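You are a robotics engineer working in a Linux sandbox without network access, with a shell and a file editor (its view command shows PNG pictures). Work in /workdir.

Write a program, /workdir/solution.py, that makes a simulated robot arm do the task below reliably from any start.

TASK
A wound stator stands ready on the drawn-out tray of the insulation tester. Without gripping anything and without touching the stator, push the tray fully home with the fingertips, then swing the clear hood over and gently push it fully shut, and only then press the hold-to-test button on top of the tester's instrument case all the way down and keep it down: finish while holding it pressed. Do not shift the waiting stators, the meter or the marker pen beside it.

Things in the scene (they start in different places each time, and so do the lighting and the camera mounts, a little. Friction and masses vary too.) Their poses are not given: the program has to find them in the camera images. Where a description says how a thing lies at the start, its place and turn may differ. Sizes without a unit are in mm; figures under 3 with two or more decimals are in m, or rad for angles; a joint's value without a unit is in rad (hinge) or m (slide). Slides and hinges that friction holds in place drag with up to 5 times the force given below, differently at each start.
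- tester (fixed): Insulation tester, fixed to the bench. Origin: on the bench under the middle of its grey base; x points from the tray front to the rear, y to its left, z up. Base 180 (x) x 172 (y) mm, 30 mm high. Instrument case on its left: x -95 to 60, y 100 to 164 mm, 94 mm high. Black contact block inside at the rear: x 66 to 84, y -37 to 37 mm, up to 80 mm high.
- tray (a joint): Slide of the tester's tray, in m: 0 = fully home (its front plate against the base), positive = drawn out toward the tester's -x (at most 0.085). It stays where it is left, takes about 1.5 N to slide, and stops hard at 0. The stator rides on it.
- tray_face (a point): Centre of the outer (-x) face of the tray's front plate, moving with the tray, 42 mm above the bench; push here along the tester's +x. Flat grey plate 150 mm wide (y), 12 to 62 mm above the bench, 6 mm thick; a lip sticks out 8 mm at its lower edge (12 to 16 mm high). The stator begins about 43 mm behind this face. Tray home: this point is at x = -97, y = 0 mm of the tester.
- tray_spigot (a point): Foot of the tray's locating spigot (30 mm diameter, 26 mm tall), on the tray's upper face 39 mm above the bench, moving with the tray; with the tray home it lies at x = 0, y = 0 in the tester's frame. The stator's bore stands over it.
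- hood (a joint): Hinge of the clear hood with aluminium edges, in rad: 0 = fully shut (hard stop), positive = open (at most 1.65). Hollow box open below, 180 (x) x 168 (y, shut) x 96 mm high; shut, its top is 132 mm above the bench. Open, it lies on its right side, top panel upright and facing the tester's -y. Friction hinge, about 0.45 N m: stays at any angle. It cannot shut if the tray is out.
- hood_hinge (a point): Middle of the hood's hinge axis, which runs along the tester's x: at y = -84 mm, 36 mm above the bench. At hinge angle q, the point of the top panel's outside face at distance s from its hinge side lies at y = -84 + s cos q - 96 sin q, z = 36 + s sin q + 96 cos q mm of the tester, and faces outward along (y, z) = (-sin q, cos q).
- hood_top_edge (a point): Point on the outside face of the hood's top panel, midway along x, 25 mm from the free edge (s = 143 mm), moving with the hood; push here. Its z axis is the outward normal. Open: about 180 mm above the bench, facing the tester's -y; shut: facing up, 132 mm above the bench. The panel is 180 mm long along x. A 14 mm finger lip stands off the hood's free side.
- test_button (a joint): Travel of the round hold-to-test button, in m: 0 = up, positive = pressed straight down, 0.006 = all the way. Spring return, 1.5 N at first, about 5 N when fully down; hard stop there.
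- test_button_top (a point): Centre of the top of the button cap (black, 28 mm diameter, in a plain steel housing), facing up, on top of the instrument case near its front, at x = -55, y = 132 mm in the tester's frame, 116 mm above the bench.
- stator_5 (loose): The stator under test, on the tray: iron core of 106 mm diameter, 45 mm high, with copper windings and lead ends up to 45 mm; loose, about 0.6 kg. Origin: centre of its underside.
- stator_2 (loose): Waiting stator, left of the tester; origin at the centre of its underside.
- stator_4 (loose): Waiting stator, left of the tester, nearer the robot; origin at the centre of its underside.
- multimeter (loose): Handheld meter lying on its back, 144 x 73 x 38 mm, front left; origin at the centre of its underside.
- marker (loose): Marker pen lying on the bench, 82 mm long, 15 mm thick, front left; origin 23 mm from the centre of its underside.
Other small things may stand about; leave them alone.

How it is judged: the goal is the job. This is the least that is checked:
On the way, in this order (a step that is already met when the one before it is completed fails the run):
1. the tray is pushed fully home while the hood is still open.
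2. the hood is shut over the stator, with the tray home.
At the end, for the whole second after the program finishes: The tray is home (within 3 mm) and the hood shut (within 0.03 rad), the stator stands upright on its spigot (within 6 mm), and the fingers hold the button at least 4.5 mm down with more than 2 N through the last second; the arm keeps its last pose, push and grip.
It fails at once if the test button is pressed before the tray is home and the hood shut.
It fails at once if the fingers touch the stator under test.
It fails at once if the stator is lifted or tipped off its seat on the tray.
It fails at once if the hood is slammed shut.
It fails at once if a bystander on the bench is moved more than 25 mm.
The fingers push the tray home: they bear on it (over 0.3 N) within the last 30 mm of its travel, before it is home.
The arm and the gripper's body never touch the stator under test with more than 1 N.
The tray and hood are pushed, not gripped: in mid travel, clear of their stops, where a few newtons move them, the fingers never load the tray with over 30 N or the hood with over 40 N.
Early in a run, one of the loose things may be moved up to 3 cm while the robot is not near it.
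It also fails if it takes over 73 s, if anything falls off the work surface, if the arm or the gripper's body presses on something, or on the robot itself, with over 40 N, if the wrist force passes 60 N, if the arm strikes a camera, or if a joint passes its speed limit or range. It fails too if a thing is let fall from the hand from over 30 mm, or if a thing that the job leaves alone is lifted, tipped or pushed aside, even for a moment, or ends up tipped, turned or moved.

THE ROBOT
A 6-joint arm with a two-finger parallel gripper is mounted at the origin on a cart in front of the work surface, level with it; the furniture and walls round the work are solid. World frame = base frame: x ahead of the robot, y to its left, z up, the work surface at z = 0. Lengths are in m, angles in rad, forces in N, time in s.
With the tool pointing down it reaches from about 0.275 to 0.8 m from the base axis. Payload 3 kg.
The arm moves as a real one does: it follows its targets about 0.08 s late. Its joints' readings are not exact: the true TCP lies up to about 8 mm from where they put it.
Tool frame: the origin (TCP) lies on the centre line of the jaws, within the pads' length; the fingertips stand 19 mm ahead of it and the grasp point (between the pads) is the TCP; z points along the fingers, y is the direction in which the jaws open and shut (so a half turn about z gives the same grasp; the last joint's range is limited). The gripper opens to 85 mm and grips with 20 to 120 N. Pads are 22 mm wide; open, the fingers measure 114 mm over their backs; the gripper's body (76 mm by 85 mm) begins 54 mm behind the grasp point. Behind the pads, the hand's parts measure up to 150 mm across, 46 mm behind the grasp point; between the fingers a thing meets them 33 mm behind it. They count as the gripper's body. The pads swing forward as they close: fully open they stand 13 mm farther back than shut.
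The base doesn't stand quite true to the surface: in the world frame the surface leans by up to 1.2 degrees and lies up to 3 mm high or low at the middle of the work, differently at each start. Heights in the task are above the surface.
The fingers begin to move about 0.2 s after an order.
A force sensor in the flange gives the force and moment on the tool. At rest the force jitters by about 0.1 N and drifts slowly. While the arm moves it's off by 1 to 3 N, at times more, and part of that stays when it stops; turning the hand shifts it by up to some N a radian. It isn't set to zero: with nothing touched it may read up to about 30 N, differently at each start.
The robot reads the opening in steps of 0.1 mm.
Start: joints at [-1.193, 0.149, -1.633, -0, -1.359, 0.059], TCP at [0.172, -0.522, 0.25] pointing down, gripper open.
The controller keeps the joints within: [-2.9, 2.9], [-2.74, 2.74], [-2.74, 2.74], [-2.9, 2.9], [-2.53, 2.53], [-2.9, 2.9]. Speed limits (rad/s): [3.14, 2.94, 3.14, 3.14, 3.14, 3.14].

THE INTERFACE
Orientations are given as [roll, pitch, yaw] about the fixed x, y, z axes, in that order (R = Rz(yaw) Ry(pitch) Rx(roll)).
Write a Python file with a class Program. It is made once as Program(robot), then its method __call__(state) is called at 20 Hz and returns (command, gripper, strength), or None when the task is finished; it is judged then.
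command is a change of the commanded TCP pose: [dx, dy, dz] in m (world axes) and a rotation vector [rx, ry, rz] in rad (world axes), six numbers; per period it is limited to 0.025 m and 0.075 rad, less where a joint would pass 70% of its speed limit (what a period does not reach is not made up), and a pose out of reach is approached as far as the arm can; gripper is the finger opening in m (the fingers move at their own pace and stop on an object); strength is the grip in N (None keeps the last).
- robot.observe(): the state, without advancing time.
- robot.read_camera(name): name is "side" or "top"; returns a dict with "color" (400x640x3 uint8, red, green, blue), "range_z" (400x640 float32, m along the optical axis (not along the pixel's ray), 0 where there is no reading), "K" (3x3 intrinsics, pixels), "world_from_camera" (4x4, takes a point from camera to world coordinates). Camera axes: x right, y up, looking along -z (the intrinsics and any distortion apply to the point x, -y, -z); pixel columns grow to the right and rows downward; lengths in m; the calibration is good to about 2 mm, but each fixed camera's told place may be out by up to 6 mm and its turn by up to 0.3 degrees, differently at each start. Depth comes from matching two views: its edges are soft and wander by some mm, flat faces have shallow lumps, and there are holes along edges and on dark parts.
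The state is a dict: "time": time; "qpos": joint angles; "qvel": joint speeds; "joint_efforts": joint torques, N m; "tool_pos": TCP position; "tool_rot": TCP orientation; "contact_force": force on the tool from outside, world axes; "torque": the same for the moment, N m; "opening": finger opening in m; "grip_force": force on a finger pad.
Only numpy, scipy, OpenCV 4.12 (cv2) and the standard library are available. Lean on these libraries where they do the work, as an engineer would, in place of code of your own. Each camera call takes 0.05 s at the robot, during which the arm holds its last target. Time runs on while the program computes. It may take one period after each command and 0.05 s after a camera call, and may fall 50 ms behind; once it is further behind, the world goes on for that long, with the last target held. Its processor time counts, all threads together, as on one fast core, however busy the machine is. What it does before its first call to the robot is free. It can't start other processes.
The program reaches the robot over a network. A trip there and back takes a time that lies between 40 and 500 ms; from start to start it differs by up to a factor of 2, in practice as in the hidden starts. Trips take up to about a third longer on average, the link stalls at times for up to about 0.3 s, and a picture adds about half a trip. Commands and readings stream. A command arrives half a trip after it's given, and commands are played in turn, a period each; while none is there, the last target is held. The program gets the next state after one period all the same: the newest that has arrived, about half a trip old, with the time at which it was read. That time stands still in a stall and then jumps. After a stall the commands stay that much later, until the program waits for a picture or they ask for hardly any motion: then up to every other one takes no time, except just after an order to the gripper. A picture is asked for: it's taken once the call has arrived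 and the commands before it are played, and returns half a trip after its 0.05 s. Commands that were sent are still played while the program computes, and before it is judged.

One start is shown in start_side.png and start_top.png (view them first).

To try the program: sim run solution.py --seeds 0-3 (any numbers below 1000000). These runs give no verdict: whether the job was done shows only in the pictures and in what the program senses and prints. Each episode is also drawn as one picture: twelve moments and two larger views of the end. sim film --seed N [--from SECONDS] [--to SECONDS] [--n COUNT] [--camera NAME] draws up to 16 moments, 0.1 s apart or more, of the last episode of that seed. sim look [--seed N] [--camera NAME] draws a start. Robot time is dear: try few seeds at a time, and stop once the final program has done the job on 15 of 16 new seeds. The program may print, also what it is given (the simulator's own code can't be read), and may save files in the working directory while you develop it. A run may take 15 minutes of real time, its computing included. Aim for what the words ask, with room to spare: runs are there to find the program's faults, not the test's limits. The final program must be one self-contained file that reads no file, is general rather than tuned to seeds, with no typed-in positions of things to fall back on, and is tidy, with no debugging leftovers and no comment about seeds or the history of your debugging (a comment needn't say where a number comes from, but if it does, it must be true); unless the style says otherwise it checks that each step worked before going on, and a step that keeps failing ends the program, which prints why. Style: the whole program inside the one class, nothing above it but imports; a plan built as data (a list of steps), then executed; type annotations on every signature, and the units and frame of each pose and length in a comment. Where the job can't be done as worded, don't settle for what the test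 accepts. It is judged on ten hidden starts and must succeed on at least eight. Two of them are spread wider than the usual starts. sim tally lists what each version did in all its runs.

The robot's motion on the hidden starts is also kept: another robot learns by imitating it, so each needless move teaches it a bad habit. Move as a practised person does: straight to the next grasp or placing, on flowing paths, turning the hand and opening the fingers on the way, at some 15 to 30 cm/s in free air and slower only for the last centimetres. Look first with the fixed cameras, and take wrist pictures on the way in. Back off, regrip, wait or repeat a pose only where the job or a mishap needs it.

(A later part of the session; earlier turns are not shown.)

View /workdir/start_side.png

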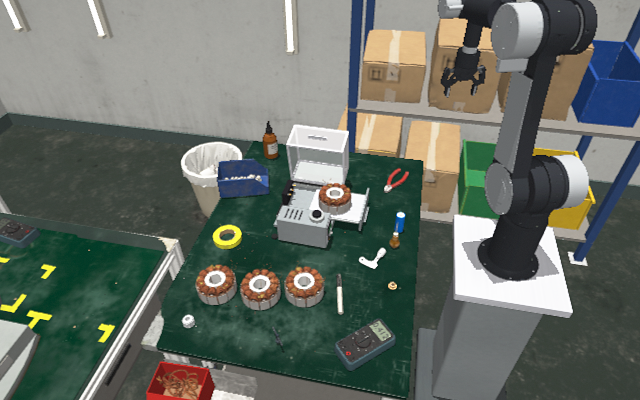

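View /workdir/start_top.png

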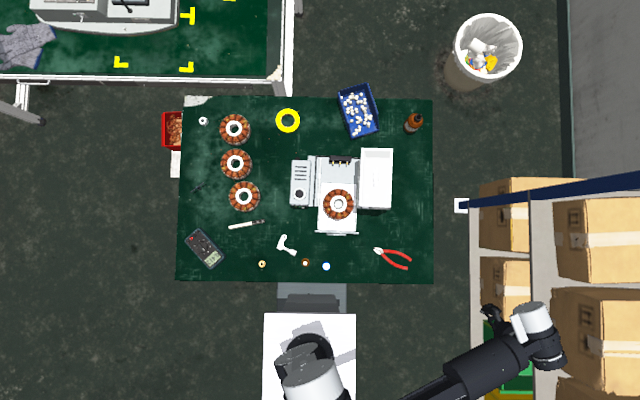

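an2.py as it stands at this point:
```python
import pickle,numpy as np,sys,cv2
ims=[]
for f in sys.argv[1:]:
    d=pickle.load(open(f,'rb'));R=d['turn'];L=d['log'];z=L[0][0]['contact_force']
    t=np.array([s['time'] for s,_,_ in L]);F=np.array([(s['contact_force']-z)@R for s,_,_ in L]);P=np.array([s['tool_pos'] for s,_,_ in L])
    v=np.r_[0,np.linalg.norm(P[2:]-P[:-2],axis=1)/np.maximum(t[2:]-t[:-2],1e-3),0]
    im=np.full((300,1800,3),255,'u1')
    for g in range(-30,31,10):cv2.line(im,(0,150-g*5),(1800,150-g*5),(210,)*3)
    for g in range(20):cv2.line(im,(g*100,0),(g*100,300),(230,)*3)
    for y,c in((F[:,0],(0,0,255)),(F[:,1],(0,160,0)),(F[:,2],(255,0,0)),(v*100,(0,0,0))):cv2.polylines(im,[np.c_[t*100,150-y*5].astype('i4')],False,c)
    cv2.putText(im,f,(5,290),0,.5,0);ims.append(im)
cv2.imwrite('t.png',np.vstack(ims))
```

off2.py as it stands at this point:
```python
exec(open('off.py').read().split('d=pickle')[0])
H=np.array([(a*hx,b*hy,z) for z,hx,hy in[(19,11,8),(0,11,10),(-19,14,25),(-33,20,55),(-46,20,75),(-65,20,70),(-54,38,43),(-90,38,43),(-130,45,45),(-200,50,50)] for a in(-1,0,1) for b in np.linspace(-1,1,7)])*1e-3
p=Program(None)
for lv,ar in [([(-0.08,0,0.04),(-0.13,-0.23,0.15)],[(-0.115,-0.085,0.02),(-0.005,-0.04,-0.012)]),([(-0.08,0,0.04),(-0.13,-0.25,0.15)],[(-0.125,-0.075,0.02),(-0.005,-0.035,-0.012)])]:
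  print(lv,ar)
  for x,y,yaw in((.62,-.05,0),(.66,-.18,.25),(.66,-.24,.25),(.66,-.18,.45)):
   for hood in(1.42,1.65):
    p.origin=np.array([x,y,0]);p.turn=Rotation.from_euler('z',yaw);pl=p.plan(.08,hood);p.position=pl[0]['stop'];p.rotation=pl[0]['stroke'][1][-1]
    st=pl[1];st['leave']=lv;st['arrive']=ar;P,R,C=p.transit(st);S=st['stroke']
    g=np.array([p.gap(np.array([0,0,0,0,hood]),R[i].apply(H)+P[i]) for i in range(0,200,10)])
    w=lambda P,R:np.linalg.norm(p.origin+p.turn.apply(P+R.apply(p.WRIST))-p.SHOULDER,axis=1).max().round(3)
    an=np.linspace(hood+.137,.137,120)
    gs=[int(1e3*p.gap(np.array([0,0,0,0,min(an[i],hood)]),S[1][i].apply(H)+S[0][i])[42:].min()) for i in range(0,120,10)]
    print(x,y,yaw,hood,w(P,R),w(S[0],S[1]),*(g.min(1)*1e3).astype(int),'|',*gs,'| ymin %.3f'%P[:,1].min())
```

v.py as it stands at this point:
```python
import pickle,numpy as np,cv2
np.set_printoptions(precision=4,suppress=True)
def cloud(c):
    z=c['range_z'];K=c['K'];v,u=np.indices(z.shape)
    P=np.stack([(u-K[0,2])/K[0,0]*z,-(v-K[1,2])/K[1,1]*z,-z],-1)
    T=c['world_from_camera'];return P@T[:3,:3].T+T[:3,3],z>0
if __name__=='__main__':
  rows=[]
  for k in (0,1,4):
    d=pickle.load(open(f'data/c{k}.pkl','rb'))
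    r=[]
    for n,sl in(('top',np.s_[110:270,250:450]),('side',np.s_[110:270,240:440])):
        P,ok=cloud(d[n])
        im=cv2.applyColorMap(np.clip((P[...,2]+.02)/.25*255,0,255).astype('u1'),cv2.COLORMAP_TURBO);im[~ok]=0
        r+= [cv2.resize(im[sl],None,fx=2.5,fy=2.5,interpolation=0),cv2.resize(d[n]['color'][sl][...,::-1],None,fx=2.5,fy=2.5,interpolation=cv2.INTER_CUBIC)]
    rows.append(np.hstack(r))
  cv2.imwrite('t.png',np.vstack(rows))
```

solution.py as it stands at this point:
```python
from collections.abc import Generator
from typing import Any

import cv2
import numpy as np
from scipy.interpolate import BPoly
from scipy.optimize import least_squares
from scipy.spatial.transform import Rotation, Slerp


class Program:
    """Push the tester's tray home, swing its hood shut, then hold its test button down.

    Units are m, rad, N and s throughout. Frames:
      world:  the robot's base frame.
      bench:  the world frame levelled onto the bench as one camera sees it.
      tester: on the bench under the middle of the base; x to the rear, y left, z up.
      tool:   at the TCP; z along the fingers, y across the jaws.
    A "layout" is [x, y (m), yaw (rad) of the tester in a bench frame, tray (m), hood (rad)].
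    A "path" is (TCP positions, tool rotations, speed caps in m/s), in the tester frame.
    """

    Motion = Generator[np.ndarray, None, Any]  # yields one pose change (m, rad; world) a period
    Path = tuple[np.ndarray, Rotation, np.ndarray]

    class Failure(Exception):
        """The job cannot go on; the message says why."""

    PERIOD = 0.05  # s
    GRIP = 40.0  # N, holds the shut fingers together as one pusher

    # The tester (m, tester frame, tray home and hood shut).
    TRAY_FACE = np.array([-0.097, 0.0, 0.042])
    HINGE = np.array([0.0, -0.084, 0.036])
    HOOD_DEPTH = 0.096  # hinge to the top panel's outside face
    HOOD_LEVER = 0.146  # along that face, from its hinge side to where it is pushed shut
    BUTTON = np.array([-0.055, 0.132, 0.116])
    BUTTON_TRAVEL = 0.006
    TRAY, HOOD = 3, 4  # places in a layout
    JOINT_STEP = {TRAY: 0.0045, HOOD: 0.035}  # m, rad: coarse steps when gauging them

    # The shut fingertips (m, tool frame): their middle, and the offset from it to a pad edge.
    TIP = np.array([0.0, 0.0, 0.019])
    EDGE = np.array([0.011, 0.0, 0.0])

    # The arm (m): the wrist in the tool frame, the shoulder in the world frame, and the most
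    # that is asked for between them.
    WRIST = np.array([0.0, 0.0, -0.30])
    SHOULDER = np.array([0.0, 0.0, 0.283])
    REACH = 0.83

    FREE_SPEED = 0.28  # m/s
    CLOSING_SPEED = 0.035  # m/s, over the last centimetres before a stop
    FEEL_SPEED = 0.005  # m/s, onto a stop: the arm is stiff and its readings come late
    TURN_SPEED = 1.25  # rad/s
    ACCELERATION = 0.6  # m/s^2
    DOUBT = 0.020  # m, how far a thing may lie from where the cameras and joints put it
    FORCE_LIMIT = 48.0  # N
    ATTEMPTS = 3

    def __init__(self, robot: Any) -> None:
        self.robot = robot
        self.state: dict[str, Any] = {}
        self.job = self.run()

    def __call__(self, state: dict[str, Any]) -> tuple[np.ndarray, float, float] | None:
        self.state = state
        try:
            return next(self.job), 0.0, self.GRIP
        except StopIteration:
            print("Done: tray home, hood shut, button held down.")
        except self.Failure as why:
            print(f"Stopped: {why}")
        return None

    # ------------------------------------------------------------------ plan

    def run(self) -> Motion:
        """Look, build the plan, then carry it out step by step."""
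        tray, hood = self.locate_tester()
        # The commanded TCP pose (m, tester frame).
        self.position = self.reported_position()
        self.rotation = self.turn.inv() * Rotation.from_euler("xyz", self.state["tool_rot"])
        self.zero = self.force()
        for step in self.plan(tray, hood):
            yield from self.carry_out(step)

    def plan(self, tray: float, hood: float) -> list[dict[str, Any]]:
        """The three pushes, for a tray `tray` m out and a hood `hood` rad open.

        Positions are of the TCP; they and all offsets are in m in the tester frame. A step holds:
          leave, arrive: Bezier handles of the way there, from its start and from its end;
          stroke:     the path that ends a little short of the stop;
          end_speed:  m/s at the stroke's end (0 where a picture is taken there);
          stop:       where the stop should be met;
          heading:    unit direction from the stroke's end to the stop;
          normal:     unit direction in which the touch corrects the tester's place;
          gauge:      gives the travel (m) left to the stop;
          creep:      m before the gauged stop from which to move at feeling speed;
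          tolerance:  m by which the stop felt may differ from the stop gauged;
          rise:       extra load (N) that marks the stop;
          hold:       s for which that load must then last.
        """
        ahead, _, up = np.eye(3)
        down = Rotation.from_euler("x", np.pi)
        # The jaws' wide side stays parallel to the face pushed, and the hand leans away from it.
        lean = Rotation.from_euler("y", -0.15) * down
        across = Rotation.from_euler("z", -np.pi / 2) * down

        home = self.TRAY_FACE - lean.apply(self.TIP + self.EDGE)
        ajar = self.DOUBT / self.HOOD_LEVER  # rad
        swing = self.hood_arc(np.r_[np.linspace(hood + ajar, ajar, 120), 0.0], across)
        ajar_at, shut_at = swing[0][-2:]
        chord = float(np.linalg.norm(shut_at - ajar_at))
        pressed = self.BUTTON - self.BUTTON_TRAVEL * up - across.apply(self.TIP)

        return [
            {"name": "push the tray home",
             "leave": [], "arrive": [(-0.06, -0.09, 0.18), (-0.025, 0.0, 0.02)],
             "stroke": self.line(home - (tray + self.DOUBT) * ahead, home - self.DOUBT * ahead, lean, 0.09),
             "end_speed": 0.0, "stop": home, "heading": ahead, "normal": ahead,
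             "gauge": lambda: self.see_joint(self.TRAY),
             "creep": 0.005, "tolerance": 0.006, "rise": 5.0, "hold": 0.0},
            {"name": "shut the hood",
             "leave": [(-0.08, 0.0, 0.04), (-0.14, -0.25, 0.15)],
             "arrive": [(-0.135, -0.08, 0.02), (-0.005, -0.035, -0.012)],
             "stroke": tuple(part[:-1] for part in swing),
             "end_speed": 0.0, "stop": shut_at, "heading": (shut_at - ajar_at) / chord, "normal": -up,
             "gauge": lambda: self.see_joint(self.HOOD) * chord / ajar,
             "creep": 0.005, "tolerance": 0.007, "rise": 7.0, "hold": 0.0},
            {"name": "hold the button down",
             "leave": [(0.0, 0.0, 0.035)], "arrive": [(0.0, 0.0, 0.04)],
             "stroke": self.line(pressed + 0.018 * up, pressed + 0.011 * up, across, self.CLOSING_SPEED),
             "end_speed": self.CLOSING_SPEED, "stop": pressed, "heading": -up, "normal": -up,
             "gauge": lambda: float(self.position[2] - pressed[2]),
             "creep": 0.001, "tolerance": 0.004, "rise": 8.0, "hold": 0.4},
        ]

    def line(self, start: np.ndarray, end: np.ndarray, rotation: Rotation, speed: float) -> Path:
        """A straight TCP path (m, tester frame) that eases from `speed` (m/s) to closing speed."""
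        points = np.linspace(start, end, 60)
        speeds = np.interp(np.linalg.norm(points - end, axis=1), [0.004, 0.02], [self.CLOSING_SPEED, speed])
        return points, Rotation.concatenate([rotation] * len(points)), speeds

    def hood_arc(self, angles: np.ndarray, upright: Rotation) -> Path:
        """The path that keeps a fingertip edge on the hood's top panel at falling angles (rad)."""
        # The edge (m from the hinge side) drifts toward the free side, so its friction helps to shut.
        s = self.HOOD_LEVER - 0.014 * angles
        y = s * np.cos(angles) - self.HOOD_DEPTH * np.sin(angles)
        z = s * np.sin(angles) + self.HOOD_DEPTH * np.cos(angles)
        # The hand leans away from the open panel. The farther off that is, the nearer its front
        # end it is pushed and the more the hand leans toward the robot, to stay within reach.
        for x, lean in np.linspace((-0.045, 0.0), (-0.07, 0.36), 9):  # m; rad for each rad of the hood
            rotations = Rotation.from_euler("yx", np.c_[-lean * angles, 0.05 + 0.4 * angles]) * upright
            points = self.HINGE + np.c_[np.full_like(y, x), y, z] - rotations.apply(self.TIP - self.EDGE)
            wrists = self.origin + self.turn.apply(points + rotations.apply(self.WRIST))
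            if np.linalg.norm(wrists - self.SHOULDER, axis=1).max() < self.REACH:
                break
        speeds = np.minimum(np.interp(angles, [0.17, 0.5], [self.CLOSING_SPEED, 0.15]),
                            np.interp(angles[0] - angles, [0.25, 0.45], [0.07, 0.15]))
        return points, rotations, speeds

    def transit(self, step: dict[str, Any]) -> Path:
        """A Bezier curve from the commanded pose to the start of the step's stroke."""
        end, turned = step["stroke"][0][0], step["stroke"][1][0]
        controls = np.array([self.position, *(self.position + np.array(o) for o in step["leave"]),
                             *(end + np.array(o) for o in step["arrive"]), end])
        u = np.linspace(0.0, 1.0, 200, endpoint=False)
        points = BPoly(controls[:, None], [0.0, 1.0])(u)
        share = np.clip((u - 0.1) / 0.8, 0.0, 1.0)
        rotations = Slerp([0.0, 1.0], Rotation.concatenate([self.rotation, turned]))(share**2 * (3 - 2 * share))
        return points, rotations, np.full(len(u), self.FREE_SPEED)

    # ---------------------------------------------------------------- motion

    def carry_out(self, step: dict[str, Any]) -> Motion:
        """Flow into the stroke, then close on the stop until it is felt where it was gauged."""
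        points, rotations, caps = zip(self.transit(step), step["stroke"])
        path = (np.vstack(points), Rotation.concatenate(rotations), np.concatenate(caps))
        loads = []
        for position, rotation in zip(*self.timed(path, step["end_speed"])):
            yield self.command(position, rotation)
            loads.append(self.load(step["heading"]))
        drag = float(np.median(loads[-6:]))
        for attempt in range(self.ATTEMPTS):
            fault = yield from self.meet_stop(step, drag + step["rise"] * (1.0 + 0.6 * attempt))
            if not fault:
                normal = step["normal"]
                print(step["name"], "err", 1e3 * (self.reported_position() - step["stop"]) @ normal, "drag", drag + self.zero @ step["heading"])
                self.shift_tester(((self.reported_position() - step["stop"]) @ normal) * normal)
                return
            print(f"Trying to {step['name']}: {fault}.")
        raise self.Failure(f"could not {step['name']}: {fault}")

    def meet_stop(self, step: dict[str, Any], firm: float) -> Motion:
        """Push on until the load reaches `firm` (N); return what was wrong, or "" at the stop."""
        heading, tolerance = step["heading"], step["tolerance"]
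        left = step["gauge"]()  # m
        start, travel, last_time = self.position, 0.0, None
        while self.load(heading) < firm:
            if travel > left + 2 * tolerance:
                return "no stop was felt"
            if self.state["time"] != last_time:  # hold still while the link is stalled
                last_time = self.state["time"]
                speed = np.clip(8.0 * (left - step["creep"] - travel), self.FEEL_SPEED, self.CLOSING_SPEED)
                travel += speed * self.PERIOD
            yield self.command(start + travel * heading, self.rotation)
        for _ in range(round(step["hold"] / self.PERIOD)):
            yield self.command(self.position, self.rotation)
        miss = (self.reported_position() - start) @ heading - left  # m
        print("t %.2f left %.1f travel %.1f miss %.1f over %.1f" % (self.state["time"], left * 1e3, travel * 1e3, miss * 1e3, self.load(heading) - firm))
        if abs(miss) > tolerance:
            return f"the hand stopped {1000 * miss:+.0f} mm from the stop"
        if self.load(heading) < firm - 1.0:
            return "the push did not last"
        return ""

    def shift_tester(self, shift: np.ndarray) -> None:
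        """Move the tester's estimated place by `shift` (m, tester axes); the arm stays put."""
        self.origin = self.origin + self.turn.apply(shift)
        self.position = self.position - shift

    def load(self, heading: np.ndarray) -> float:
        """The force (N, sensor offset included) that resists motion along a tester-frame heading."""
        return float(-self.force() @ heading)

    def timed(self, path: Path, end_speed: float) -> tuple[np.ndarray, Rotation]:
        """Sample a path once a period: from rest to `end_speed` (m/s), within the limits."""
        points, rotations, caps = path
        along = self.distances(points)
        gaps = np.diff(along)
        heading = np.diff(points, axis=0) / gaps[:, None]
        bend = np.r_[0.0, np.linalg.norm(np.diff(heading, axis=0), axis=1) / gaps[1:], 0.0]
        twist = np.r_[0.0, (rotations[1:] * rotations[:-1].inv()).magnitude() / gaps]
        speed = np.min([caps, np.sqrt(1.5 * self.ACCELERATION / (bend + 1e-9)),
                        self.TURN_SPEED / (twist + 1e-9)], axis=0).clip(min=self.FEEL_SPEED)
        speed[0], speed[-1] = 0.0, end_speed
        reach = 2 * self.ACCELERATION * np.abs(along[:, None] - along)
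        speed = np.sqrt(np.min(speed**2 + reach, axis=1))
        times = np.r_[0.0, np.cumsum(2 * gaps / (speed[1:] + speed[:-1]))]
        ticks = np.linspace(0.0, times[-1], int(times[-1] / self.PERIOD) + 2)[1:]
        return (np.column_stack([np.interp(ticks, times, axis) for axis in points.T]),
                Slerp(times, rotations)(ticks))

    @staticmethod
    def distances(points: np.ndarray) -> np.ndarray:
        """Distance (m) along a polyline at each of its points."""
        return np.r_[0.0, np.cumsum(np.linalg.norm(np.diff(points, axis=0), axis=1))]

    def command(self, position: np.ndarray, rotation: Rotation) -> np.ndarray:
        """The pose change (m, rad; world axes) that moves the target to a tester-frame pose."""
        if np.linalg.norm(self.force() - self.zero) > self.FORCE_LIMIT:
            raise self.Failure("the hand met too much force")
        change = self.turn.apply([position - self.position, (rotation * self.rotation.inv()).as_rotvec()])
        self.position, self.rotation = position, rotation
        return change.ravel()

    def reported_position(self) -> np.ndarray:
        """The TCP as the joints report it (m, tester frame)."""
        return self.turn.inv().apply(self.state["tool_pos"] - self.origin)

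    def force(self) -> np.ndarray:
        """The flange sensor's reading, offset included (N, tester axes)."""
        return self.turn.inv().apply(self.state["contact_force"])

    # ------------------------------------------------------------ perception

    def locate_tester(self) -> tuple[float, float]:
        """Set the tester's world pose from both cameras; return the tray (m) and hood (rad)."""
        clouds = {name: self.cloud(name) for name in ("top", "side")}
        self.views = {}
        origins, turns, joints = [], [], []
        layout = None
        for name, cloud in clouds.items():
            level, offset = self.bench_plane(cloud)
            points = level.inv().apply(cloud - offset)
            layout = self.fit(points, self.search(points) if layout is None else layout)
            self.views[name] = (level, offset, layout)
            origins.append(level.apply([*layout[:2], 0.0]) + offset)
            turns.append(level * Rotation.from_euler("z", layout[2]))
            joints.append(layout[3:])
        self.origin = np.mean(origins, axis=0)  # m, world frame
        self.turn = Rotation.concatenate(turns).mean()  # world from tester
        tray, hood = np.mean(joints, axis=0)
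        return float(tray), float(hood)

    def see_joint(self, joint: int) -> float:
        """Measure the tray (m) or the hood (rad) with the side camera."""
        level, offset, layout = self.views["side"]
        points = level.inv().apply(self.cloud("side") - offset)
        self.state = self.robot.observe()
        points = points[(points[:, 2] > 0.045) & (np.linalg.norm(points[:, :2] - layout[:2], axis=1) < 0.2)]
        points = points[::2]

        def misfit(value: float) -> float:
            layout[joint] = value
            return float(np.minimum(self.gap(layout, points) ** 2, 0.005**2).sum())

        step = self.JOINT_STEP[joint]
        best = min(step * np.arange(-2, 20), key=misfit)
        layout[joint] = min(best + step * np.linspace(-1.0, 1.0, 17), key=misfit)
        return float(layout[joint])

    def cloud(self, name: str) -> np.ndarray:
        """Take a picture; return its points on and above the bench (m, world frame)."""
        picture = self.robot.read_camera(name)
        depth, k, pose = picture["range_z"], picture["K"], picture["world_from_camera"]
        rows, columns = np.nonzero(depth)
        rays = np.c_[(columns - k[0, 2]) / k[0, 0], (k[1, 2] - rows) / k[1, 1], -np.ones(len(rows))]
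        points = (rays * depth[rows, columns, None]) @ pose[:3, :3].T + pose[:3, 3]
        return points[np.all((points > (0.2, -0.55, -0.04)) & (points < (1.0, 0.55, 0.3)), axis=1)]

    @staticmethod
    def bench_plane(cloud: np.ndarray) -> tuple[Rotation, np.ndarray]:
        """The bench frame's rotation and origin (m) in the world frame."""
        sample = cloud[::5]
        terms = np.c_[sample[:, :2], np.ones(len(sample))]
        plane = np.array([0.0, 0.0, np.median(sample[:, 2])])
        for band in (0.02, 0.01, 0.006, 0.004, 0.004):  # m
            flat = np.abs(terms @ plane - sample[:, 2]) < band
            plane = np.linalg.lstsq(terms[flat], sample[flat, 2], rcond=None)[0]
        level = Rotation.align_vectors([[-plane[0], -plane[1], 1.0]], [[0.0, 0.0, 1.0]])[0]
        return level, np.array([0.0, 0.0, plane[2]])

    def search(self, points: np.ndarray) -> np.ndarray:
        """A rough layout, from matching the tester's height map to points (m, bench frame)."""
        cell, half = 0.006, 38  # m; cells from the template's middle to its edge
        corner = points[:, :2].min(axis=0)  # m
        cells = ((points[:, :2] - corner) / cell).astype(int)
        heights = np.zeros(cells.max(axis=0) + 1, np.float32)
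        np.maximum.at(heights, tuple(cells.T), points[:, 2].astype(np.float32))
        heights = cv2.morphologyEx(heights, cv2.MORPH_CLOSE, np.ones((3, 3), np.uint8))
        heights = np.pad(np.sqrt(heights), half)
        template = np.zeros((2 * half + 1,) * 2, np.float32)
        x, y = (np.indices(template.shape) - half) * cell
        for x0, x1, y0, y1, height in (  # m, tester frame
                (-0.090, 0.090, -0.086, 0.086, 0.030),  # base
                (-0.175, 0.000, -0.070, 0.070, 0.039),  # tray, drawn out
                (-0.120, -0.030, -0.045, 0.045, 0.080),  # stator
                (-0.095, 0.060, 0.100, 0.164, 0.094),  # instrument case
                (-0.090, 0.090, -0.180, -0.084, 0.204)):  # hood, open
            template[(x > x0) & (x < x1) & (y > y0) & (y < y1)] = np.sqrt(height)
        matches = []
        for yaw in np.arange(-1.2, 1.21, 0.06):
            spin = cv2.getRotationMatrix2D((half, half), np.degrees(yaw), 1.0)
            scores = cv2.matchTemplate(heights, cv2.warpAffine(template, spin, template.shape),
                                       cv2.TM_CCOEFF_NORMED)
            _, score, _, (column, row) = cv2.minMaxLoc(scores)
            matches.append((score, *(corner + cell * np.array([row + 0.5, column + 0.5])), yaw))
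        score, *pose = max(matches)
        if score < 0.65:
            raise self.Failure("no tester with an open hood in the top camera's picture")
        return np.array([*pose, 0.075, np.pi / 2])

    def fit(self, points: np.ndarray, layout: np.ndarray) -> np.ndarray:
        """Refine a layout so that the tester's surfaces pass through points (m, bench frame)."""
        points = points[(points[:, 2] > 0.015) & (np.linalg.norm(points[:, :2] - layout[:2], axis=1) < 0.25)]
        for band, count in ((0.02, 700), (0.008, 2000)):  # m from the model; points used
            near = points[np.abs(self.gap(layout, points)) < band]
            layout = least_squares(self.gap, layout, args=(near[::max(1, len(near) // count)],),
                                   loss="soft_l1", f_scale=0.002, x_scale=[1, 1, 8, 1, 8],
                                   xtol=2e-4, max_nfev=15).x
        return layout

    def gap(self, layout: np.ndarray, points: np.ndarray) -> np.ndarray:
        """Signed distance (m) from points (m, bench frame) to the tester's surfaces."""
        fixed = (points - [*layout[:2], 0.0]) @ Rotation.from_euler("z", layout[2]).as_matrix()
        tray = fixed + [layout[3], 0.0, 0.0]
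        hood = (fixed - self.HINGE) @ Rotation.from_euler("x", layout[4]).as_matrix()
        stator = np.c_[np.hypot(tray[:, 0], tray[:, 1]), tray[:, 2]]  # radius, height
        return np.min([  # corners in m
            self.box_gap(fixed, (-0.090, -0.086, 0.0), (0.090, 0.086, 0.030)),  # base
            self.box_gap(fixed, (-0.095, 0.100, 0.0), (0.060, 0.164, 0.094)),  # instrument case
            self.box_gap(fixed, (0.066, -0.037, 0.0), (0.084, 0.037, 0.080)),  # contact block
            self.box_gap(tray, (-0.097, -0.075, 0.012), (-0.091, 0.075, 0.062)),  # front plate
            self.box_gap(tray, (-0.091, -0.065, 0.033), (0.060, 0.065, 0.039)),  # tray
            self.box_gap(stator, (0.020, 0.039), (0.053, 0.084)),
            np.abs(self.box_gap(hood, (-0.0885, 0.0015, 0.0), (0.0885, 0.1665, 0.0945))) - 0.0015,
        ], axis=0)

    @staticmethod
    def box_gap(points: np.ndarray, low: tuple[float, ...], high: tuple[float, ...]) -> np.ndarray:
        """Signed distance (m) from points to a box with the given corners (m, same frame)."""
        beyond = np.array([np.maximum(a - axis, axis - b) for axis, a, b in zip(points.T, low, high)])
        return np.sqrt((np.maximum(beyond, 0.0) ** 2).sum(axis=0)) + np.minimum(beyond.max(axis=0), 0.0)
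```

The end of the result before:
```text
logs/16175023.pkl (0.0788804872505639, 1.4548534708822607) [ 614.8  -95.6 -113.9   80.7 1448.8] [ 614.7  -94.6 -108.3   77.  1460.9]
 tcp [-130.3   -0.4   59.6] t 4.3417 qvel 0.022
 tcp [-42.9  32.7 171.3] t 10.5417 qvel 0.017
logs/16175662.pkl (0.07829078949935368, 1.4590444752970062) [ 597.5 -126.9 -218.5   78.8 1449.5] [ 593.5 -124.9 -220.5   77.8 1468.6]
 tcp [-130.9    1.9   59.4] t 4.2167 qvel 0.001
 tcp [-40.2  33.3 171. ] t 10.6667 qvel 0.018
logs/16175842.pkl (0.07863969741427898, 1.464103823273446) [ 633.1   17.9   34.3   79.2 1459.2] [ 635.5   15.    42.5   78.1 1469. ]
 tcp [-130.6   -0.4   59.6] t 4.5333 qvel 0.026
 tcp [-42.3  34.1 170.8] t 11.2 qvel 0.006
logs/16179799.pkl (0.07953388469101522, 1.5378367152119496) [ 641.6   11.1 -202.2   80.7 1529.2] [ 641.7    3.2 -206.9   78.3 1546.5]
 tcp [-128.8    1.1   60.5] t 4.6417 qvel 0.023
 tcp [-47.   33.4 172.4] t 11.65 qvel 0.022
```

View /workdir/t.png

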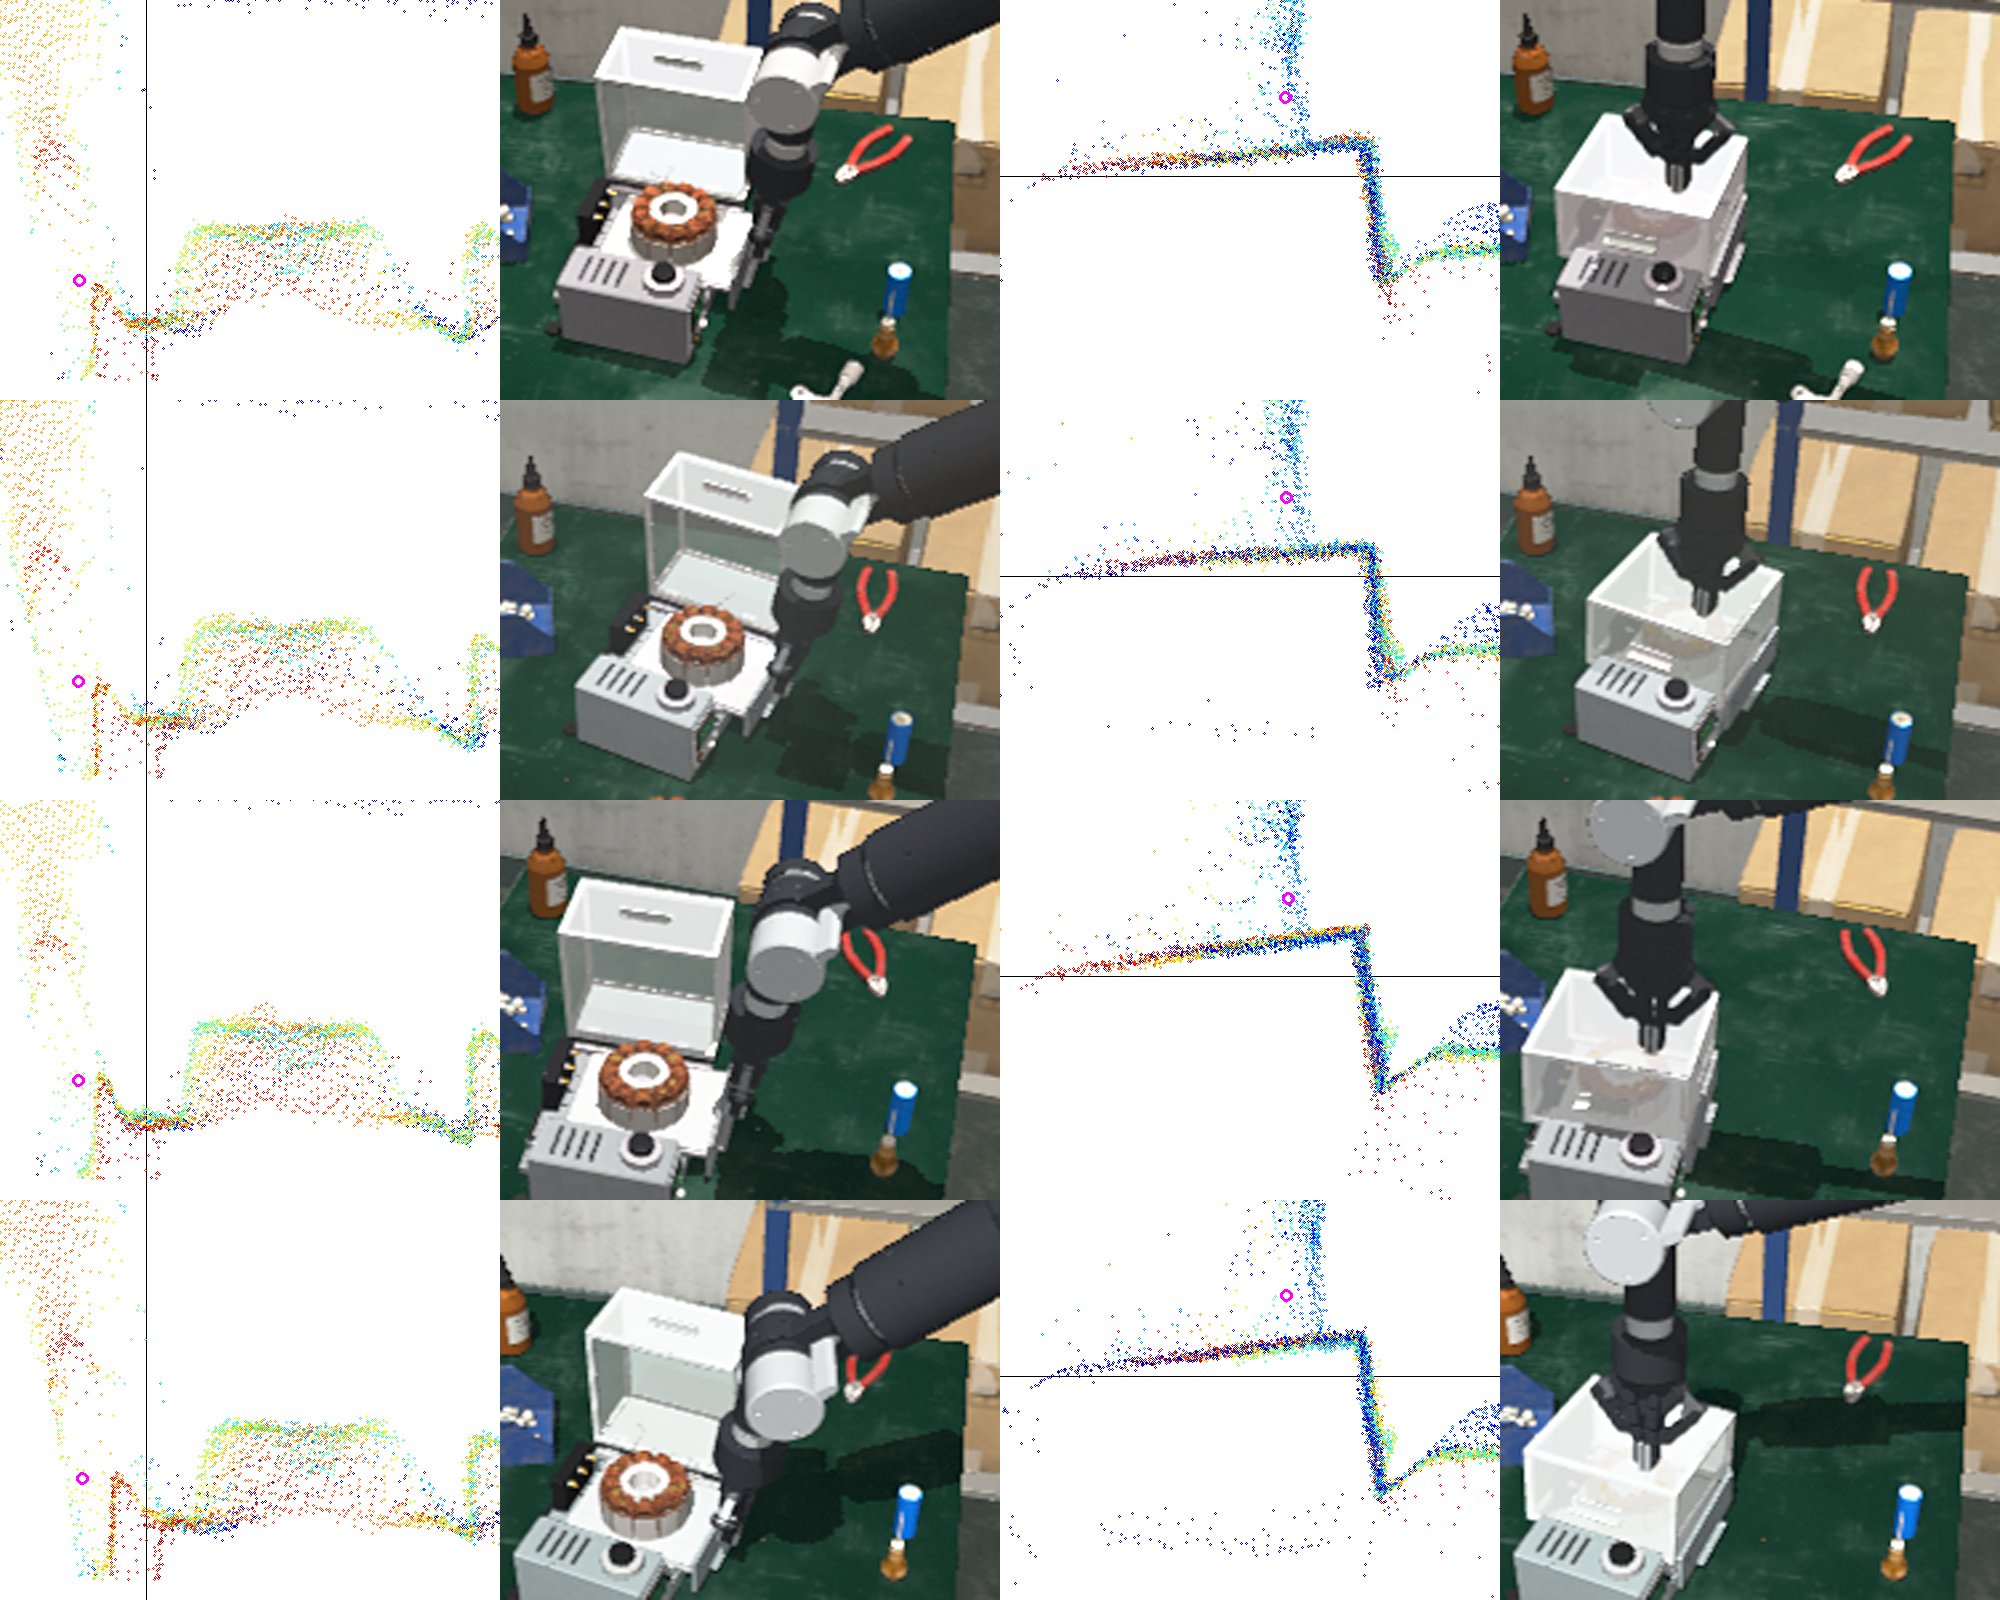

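```bash
cd /workdir; cat > ed.py <<'E'
s=open('solution.py').read()
def rep(a,b):
    global s
    assert a in s,a
    s=s.replace(a,b)
rep('''    # The shut fingertips (m, tool frame): their middle, and the offset from it to a pad edge.
    TIP = np.array([0.0, 0.0, 0.019])''','''    # The shut fingertips (m, tool frame): their middle, as measured by touch from the reported
    # TCP, and the offset from it to a pad edge.
    TIP = np.array([0.0, 0.0, 0.026])''')
rep('''    FORCE_LIMIT =''','''    OVERREAD = 0.0035  # m, by which the side camera typically overstates the travel left to a stop
    FORCE_LIMIT =''')
rep('''        self.job = self.run()
''','''        self.views: dict[str, tuple] = {}  # per camera: bench frame's rotation and origin, layout
        self.origin = np.zeros(3)  # of the tester (m, world frame), once located
        self.turn = Rotation.identity()  # world from tester
        self.position = np.zeros(3)  # commanded TCP (m, tester frame)
        self.rotation = Rotation.identity()  # commanded, tester from tool
        self.zero = np.zeros(3)  # force reading with nothing touched (N, tester axes)
        self.job = self.run()
''')
rep('''        # The commanded TCP pose (m, tester frame).
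''','')
rep('''        self.views = {}
''','')
rep('''          gauge:      gives the travel (m) left to the stop;
''','''          joint, lever: the joint whose picture gauges the travel left to the stop (None: the
                      earlier touches do), and the m of travel for each unit of that joint;
''')
rep('"gauge": lambda: self.see_joint(self.TRAY),','"joint": self.TRAY, "lever": 1.0,')
rep('"gauge": lambda: self.see_joint(self.HOOD) * chord / ajar,','"joint": self.HOOD, "lever": chord / ajar,')
rep('"gauge": lambda: float(self.position[2] - pressed[2]),','"joint": None, "lever": None,')
rep('step["gauge"]()  # m','self.gauge(step)  # m')
rep('lean, 0.09)','lean, 0.065)')
rep('''    def shift_tester(''','''    def gauge(self, step: dict[str, Any]) -> float:
        """The travel (m) left along the step's heading to its stop."""
        if step["joint"] is None:
            return float((step["stop"] - self.position) @ step["heading"])
        left = self.see_joint(step["joint"]) * step["lever"] - self.OVERREAD
        if left > 2.5 * self.DOUBT:
            raise self.Failure(f"could not {step['name']}: it did not move with the fingers")
        return left

    def shift_tester(''')
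rep('''                print(step["name"], "err", 1e3 * (self.reported_position() - step["stop"]) @ normal, "drag", drag + self.zero @ step["heading"])
                self.shift_tester(((self.reported_position() - step["stop"]) @ normal) * normal)
''','''                error = float((self.reported_position() - step["stop"]) @ normal)  # m
                self.shift_tester(error * normal)
                print(f"Step done: {step['name']} (stop {1000 * error:+.1f} mm from the plan, "
                      f"pressed with {self.load(step['heading']) - drag:.0f} N).")
''')
rep('''        print("t %.2f left %.1f travel %.1f miss %.1f over %.1f" % (self.state["time"], left * 1e3, travel * 1e3, miss * 1e3, self.load(heading) - firm))
''','')
rep('''        share = np.clip((u - 0.1) / 0.8, 0.0, 1.0)
        rotations = Slerp([0.0, 1.0], Rotation.concatenate([self.rotation, turned]))(share**2 * (3 - 2 * share))
''','''        along = self.distances(points)
        turning = np.cumsum(np.interp(along / along[-1], [0.05, 0.2, 0.85, 1.0], [0.0, 1.0, 1.0, 0.0])
                            * np.gradient(along))
        rotations = Slerp([0.0, turning[-1]], Rotation.concatenate([self.rotation, turned]))(turning)
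''')
rep('''to the start of the step's stroke."""''','''to the step's stroke, turning on the way."""''')
rep('''        self.origin = np.mean(origins, axis=0)  # m, world frame
        self.turn = Rotation.concatenate(turns).mean()  # world from tester
''','''        if np.linalg.norm(origins[0] - origins[1]) > 0.03 or (turns[0] * turns[1].inv()).magnitude() > 0.08:
            raise self.Failure("the two cameras disagree about where the tester is")
        self.origin = np.mean(origins, axis=0)
        self.turn = Rotation.concatenate(turns).mean()
''')
rep('''        points = points[::2]
''','''        points = points[::2]
        layout = layout.copy()
''')
rep('''        layout[joint] = min(best + step * np.linspace(-1.0, 1.0, 17), key=misfit)
        return float(layout[joint])
''','''        value = float(min(best + step * np.linspace(-1.0, 1.0, 17), key=misfit))
        self.views["side"][2][joint] = value
        return value
''')
rep('''        layout = layout.copy()
''','')
rep('''        value = float(min(best + step * np.linspace(-1.0, 1.0, 17), key=misfit))
        self.views["side"][2][joint] = value
        return value
''','''        layout[joint] = min(best + step * np.linspace(-1.0, 1.0, 17), key=misfit)
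        return float(layout[joint])
''')
open('solution.py','w').write(s)
import re
s=open('off2.py').read()
s=re.sub(r'for lv,ar in .*','for lv,ar in [(None,None)]:',s).replace("st['leave']=lv;st['arrive']=ar;","").replace("(19,11,8),","(26,11,8),").replace("P[:,1].min())","P[:,1].min(),len(p.timed((P,R,C),.07)[0])*.05)")
open('off2.py','w').write(s)
E
python3 ed.py; python3 off2.py
cat > conv.py <<'E'
exec(open('off.py').read().split('d=pickle')[0])
np.set_printoptions(precision=1,suppress=True,linewidth=170)
for k in (0,1,2,7):
    d=pickle.load(open(f'data/c{k}.pkl','rb'));p=Program(Fake(d));p.locate_tester()
    for n in('top','side'):
        l,o,lay=p.views[n];P=l.inv().apply(p.cloud(n)-o)
        print(k,n,*[(p.fit(P,lay+dl)-lay)*1e3 for dl in([.008,-.01,.04,.025,.3],[-.008,.01,-.04,-.025,-.25])])
E
OMP_NUM_THREADS=1 python3 conv.py
```

```text
None None
0.62 -0.05 0 1.42 0.737 0.735 0 19 29 43 45 43 43 37 30 34 44 50 61 68 60 52 47 40 33 24 | 47 31 31 33 35 37 39 40 41 42 43 44 | ymin -0.240 2.0500000000000003
0.62 -0.05 0 1.65 0.76 0.758 0 19 37 46 52 45 44 38 32 25 31 39 45 53 55 49 45 40 33 24 | 41 24 27 30 32 35 37 39 41 42 43 44 | ymin -0.263 2.1
0.66 -0.18 0.25 1.42 0.836 0.821 0 19 30 46 47 51 52 52 52 65 77 83 86 78 68 58 49 39 30 22 | 40 25 25 27 30 32 34 36 38 39 41 42 | ymin -0.239 2.15
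0.66 -0.18 0.25 1.65 0.842 0.822 0 19 37 50 58 54 56 59 61 64 76 83 82 74 65 56 48 39 30 21 | 35 19 22 25 27 29 32 34 37 39 41 42 | ymin -0.261 2.2
0.66 -0.24 0.25 1.42 0.856 0.831 0 19 31 46 48 54 57 58 62 76 88 95 89 81 72 61 51 40 30 21 | 40 26 26 28 30 32 34 36 38 39 41 42 | ymin -0.238 2.2
0.66 -0.24 0.25 1.65 0.876 0.849 0 19 37 50 58 55 58 62 66 70 82 89 84 76 67 58 49 39 30 21 | 36 20 23 25 27 30 32 34 37 39 41 42 | ymin -0.260 2.25
0.66 -0.18 0.45 1.42 0.886 0.857 0 19 31 46 48 54 57 58 62 76 88 95 89 81 72 61 51 40 30 21 | 40 26 26 28 30 32 34 36 38 39 41 42 | ymin -0.238 2.2
0.66 -0.18 0.45 1.65 0.909 0.878 0 19 37 50 58 55 58 62 66 70 82 89 84 76 67 58 49 39 30 21 | 36 20 23 25 27 30 32 34 37 39 41 42 | ymin -0.260 2.25
0 top [-0.  -0.3 -0.1  0.7 -2.4] [ 0.1  0.1  0.9 -0.3 -7.9]
0 side [-0.3 -0.1 -0.4 -0.6  2.2] [-0.3 -0.1 -2.1 -1.2 -4.9]
1 top [ 0.4  1.  12.9  0.5 -3. ] [ -0.    2.3   7.4  -0.2 -13.2]
1 side [-0.3  0.  -0.6 -0.9  2.3] [-0.1  0.2 -1.8 -0.6 -3.3]
2 top [-0.2  0.3  2.8  0.  -2.3] [-0.4  1.1  3.5 -0.5 -0.3]
2 side [-0.4 -0.  -2.1  0.   2.8] [-0.2  0.  -1.  -0.6 -2.7]
7 top [ 0.1  0.5 -2.4  0.6 -3. ] [ -0.1   1.1   2.1  -0.  -17.3]
7 side [-0.   0.2 -0.  -0.   8.1] [ 0.1  0.2  1.  -0.  -2. ]
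```

```bash
cd /workdir; mv logs/* old; cat solution.py logtail.py > dev.py; sim run dev.py --seeds 6-9; python3 an2.py logs/*; cp t.png f.png; python3 g.py logs/* >/dev/null
cat > an3.py <<'E'
import pickle,numpy as np,sys
for f in sys.argv[1:]:
    d=pickle.load(open(f,'rb'));R=d['turn'];L=d['log'][-55:]
    P=np.array([(s['tool_pos']-d['origin'])@R for s,_,_ in L]);F=np.array([s['contact_force']@R for s,_,_ in L])
    h=(P[:,2]-P[-1,2])*1e3;k=(h<13)&(P[:,1]>.12);f0=np.median(F[k&(h>7),2])
    print(f,P[-1].round(4),' '.join('%.1f:%.1f'%(a,b-f0) for a,b in zip(h[k][:26],F[k,2])))
E
python3 an3.py logs/*
```

View /workdir/f.png

```text
seed 6: ran (18.07 s, 0.34 s of it while the program computed)
  peaks (forces smoothed over 0.04 s; joint_speed as a share of its limit): {'wrist_N': 20.69, 'joint_speed': 0.38}
  printed:
    Step done: push the tray home (stop +1.2 mm from the plan, pressed with 7 N).
    Step done: shut the hood (stop -1.7 mm from the plan, pressed with 8 N).
    Step done: hold the button down (stop +1.1 mm from the plan, pressed with 19 N).
    Done: tray home, hood shut, button held down.
    /workdir/logs/16365269.pkl
seed 7: ran (17.87 s, 0.22 s of it while the program computed)
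  peaks (forces smoothed over 0.04 s; joint_speed as a share of its limit): {'wrist_N': 18.71, 'joint_speed': 0.32}
  printed:
    Step done: push the tray home (stop +0.8 mm from the plan, pressed with 5 N).
    Step done: shut the hood (stop -1.9 mm from the plan, pressed with 8 N).
    Step done: hold the button down (stop +0.9 mm from the plan, pressed with 12 N).
    Done: tray home, hood shut, button held down.
    /workdir/logs/16365972.pkl
seed 8: ran (18.47 s, 0.08 s of it while the program computed)
  peaks (forces smoothed over 0.04 s; joint_speed as a share of its limit): {'wrist_N': 19.71, 'joint_speed': 0.44}
  printed:
    Step done: push the tray home (stop +5.6 mm from the plan, pressed with 6 N).
    Step done: shut the hood (stop +1.1 mm from the plan, pressed with 8 N).
    Step done: hold the button down (stop +1.2 mm from the plan, pressed with 15 N).
    Done: tray home, hood shut, button held down.
    /workdir/logs/16374684.pkl
seed 9: ran (18.35 s, 0.08 s of it while the program computed)
  peaks (forces smoothed over 0.04 s; joint_speed as a share of its limit): {'wrist_N': 18.7, 'joint_speed': 0.42}
  printed:
    Step done: push the tray home (stop -1.8 mm from the plan, pressed with 6 N).
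    Step done: shut the hood (stop -5.3 mm from the plan, pressed with 7 N).
    Step done: hold the button down (stop +1.6 mm from the plan, pressed with 15 N).
    Done: tray home, hood shut, button held down.
    /workdir/logs/16374818.pkl
seed 6 drawn, picture: /workdir/pics/film_18_6.png
seed 7 drawn, picture: /workdir/pics/film_18_7.png
seed 8 drawn, picture: /workdir/pics/film_18_8.png
seed 9 drawn, picture: /workdir/pics/film_18_9.png
4 run
logs/16365269.pkl [-0.0547  0.1319  0.136 ] 12.5:0.1 10.9:0.4 9.2:-0.1 7.4:-0.6 5.7:1.3 4.4:2.4 3.8:2.4 3.3:3.0 3.1:3.5 3.0:3.5 2.8:3.5 2.5:3.3 2.2:3.1 2.0:3.7 1.7:3.4 1.4:4.1 1.1:4.1 0.9:4.4 0.6:4.7 0.4:5.0 0.2:8.7 0.2:10.5 0.1:11.1 0.1:12.9 0.1:15.4 0.0:16.8
logs/16365972.pkl [-0.0549  0.1328  0.136 ] 12.3:0.3 9.5:0.0 7.3:-0.7 5.7:1.3 5.7:1.3 3.7:2.9 3.6:2.9 3.5:3.0 3.4:2.9 3.3:3.0 3.2:3.5 3.0:3.4 2.7:3.6 2.2:3.7 1.8:4.1 1.4:3.9 1.1:4.4 0.9:4.4 0.7:4.9 0.4:5.0 0.2:5.0 0.1:9.2 0.0:10.0 0.0:10.5 0.0:11.6 0.0:12.1
logs/16374684.pkl [-0.0547  0.1326  0.136 ] 13.0:-0.1 11.0:0.1 8.7:0.1 7.2:-0.2 5.5:2.3 4.4:2.6 3.8:3.1 3.5:3.2 3.3:2.9 3.1:3.3 2.9:3.4 2.7:3.4 2.4:3.9 2.0:4.1 1.8:3.9 1.5:4.2 1.3:4.3 1.0:4.4 0.7:4.8 0.5:4.7 0.3:5.0 0.1:9.4 0.1:10.8 0.1:11.5 0.0:13.4 -0.0:14.4
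logs/16374818.pkl [-0.0547  0.1321  0.136 ] 12.7:-0.3 10.5:0.1 9.0:-0.1 7.1:0.3 5.6:2.2 4.5:2.2 3.9:2.8 3.7:3.1 3.5:3.4 3.3:3.5 3.1:3.4 2.9:3.5 2.5:3.8 2.3:3.4 2.0:3.8 1.7:4.0 1.5:4.2 1.2:4.0 1.0:4.5 0.7:4.8 0.5:4.6 0.3:4.7 0.1:9.6 0.1:11.0 0.0:12.3 0.0:13.2
```

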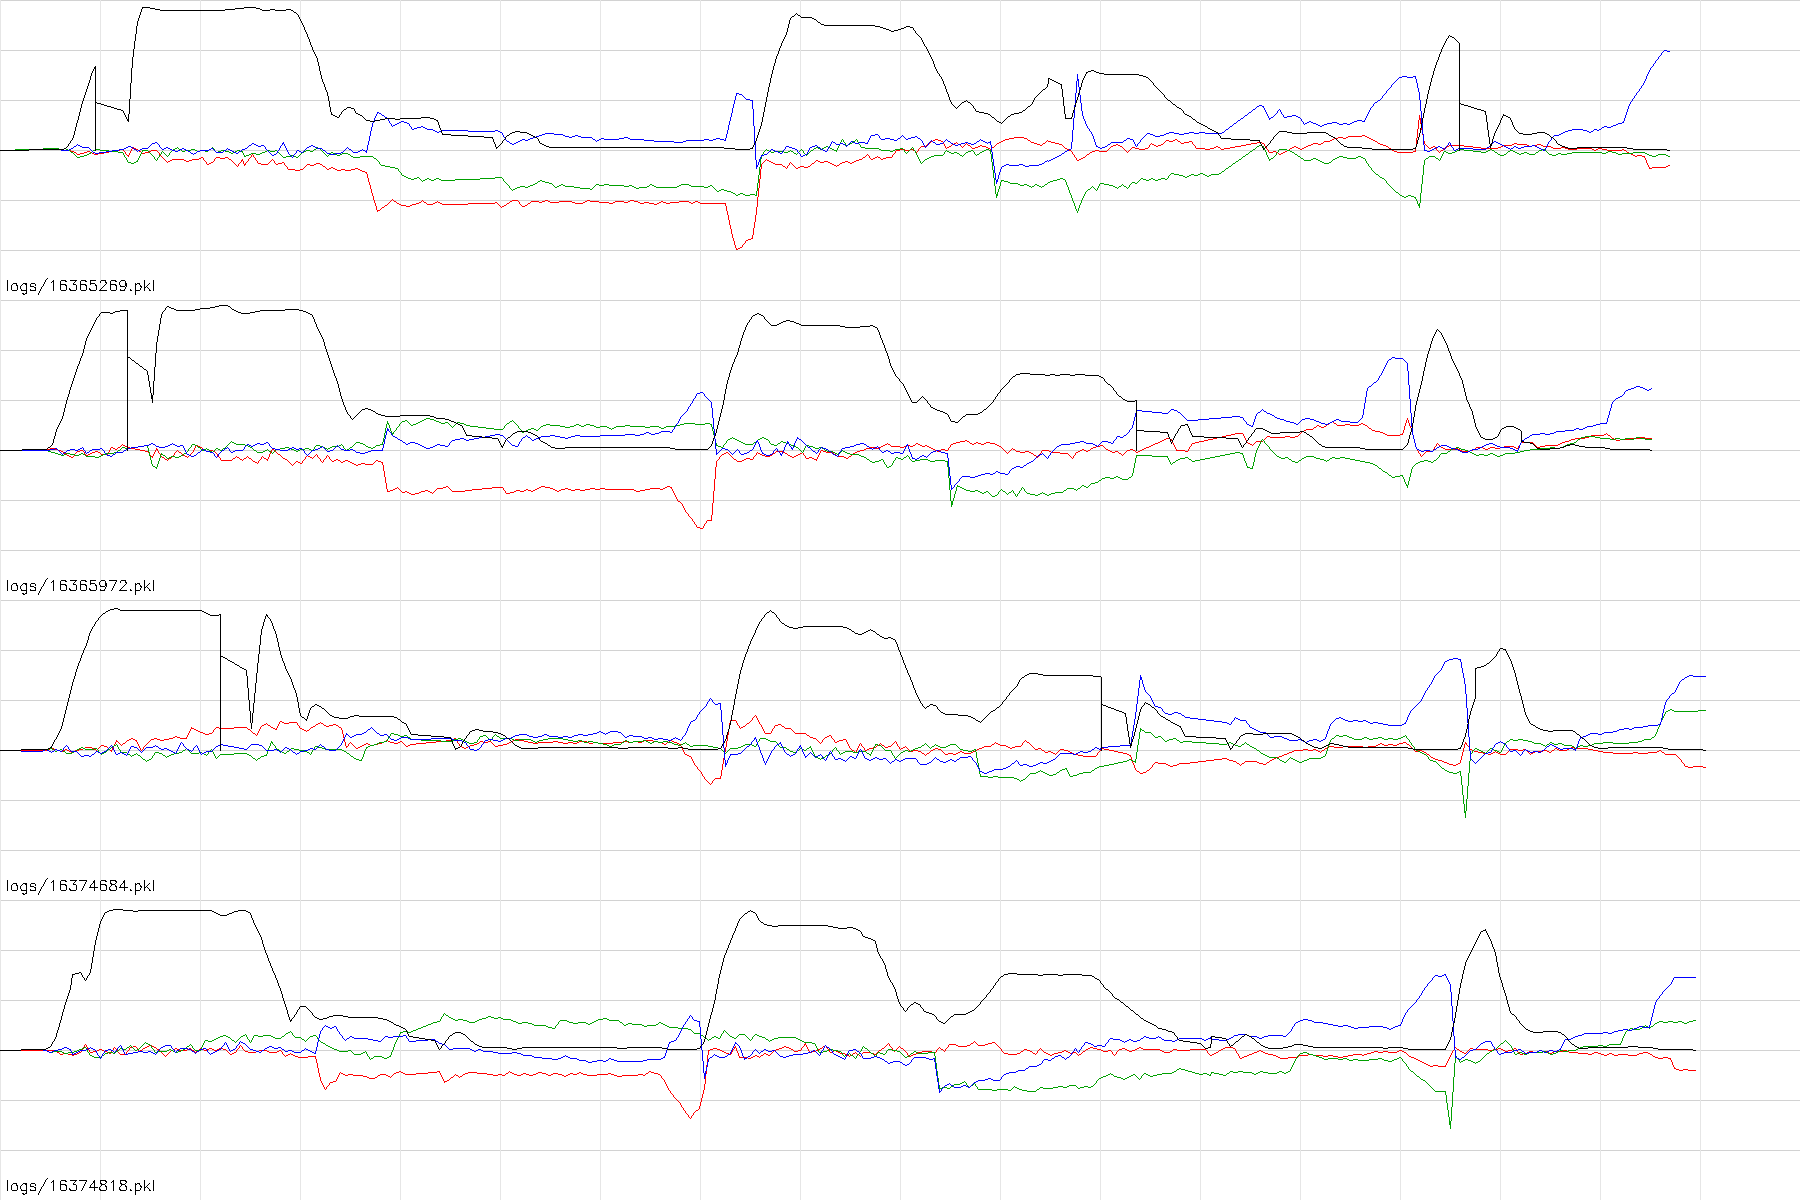

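```bash
cd /workdir; cat > an4.py <<'E'
import pickle,numpy as np,sys
from solution import *
exec(open('g.py').read().split('rows=[]')[0])
for f in sys.argv[1:]:
    d=pickle.load(open(f,'rb'));p=Program(Fake(d['pics']));tr,h=p.locate_tester();L=d['log'];pl=p.plan(tr,h);o=[]
    for k,st in zip((2,3),pl):
        raw=p.see_joint(st['joint'])*st['lever'];s=d['pics'][k][2];hd=p.turn.apply(st['heading'])
        w=[x for x,_,_ in L if s['time']<x['time']<s['time']+3];i=np.argmax([-x['contact_force']@hd for x in w])
        o.append('raw %.1f true %.1f diff %.1f'%(raw*1e3,1e3*(w[i]['tool_pos']-s['tool_pos'])@hd,raw*1e3-1e3*(w[i]['tool_pos']-s['tool_pos'])@hd))
    print(f,'tray0 side %.1f top %.1f'%(p.locate_dummy if 0 else (2*tr-p.views['top'][2][3])*1e3,p.views['top'][2][3]*1e3),o)
E
python3 an4.py old/* logs/*
```

```text
old/15898488.pkl tray0 side 77.8 top 77.2 ['raw 25.3 true 22.2 diff 3.1', 'raw 14.6 true 11.1 diff 3.5']
old/16175023.pkl tray0 side 80.7 top 77.0 ['raw 27.6 true 21.3 diff 6.3', 'raw 20.2 true 15.1 diff 5.1']
old/16175662.pkl tray0 side 78.8 top 77.8 ['raw 27.6 true 24.2 diff 3.4', 'raw 17.8 true 12.2 diff 5.6']
old/16175842.pkl tray0 side 79.2 top 78.1 ['raw 25.3 true 21.8 diff 3.5', 'raw 26.7 true 19.5 diff 7.2']
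old/16179799.pkl tray0 side 80.7 top 78.3 ['raw 16.9 true 15.4 diff 1.4', 'raw 23.5 true 19.8 diff 3.7']
logs/16365269.pkl tray0 side 80.8 top 79.8 ['raw 21.4 true 22.5 diff -1.1', 'raw 32.4 true 25.0 diff 7.4']
logs/16365972.pkl tray0 side 79.5 top 78.0 ['raw 21.9 true 19.3 diff 2.7', 'raw 33.2 true 27.4 diff 5.8']
logs/16374684.pkl tray0 side 80.0 top 78.9 ['raw 26.4 true 25.4 diff 1.1', 'raw 33.2 true 28.7 diff 4.5']
logs/16374818.pkl tray0 side 78.1 top 78.4 ['raw 18.0 true 17.9 diff 0.1', 'raw 21.8 true 19.1 diff 2.7']
```

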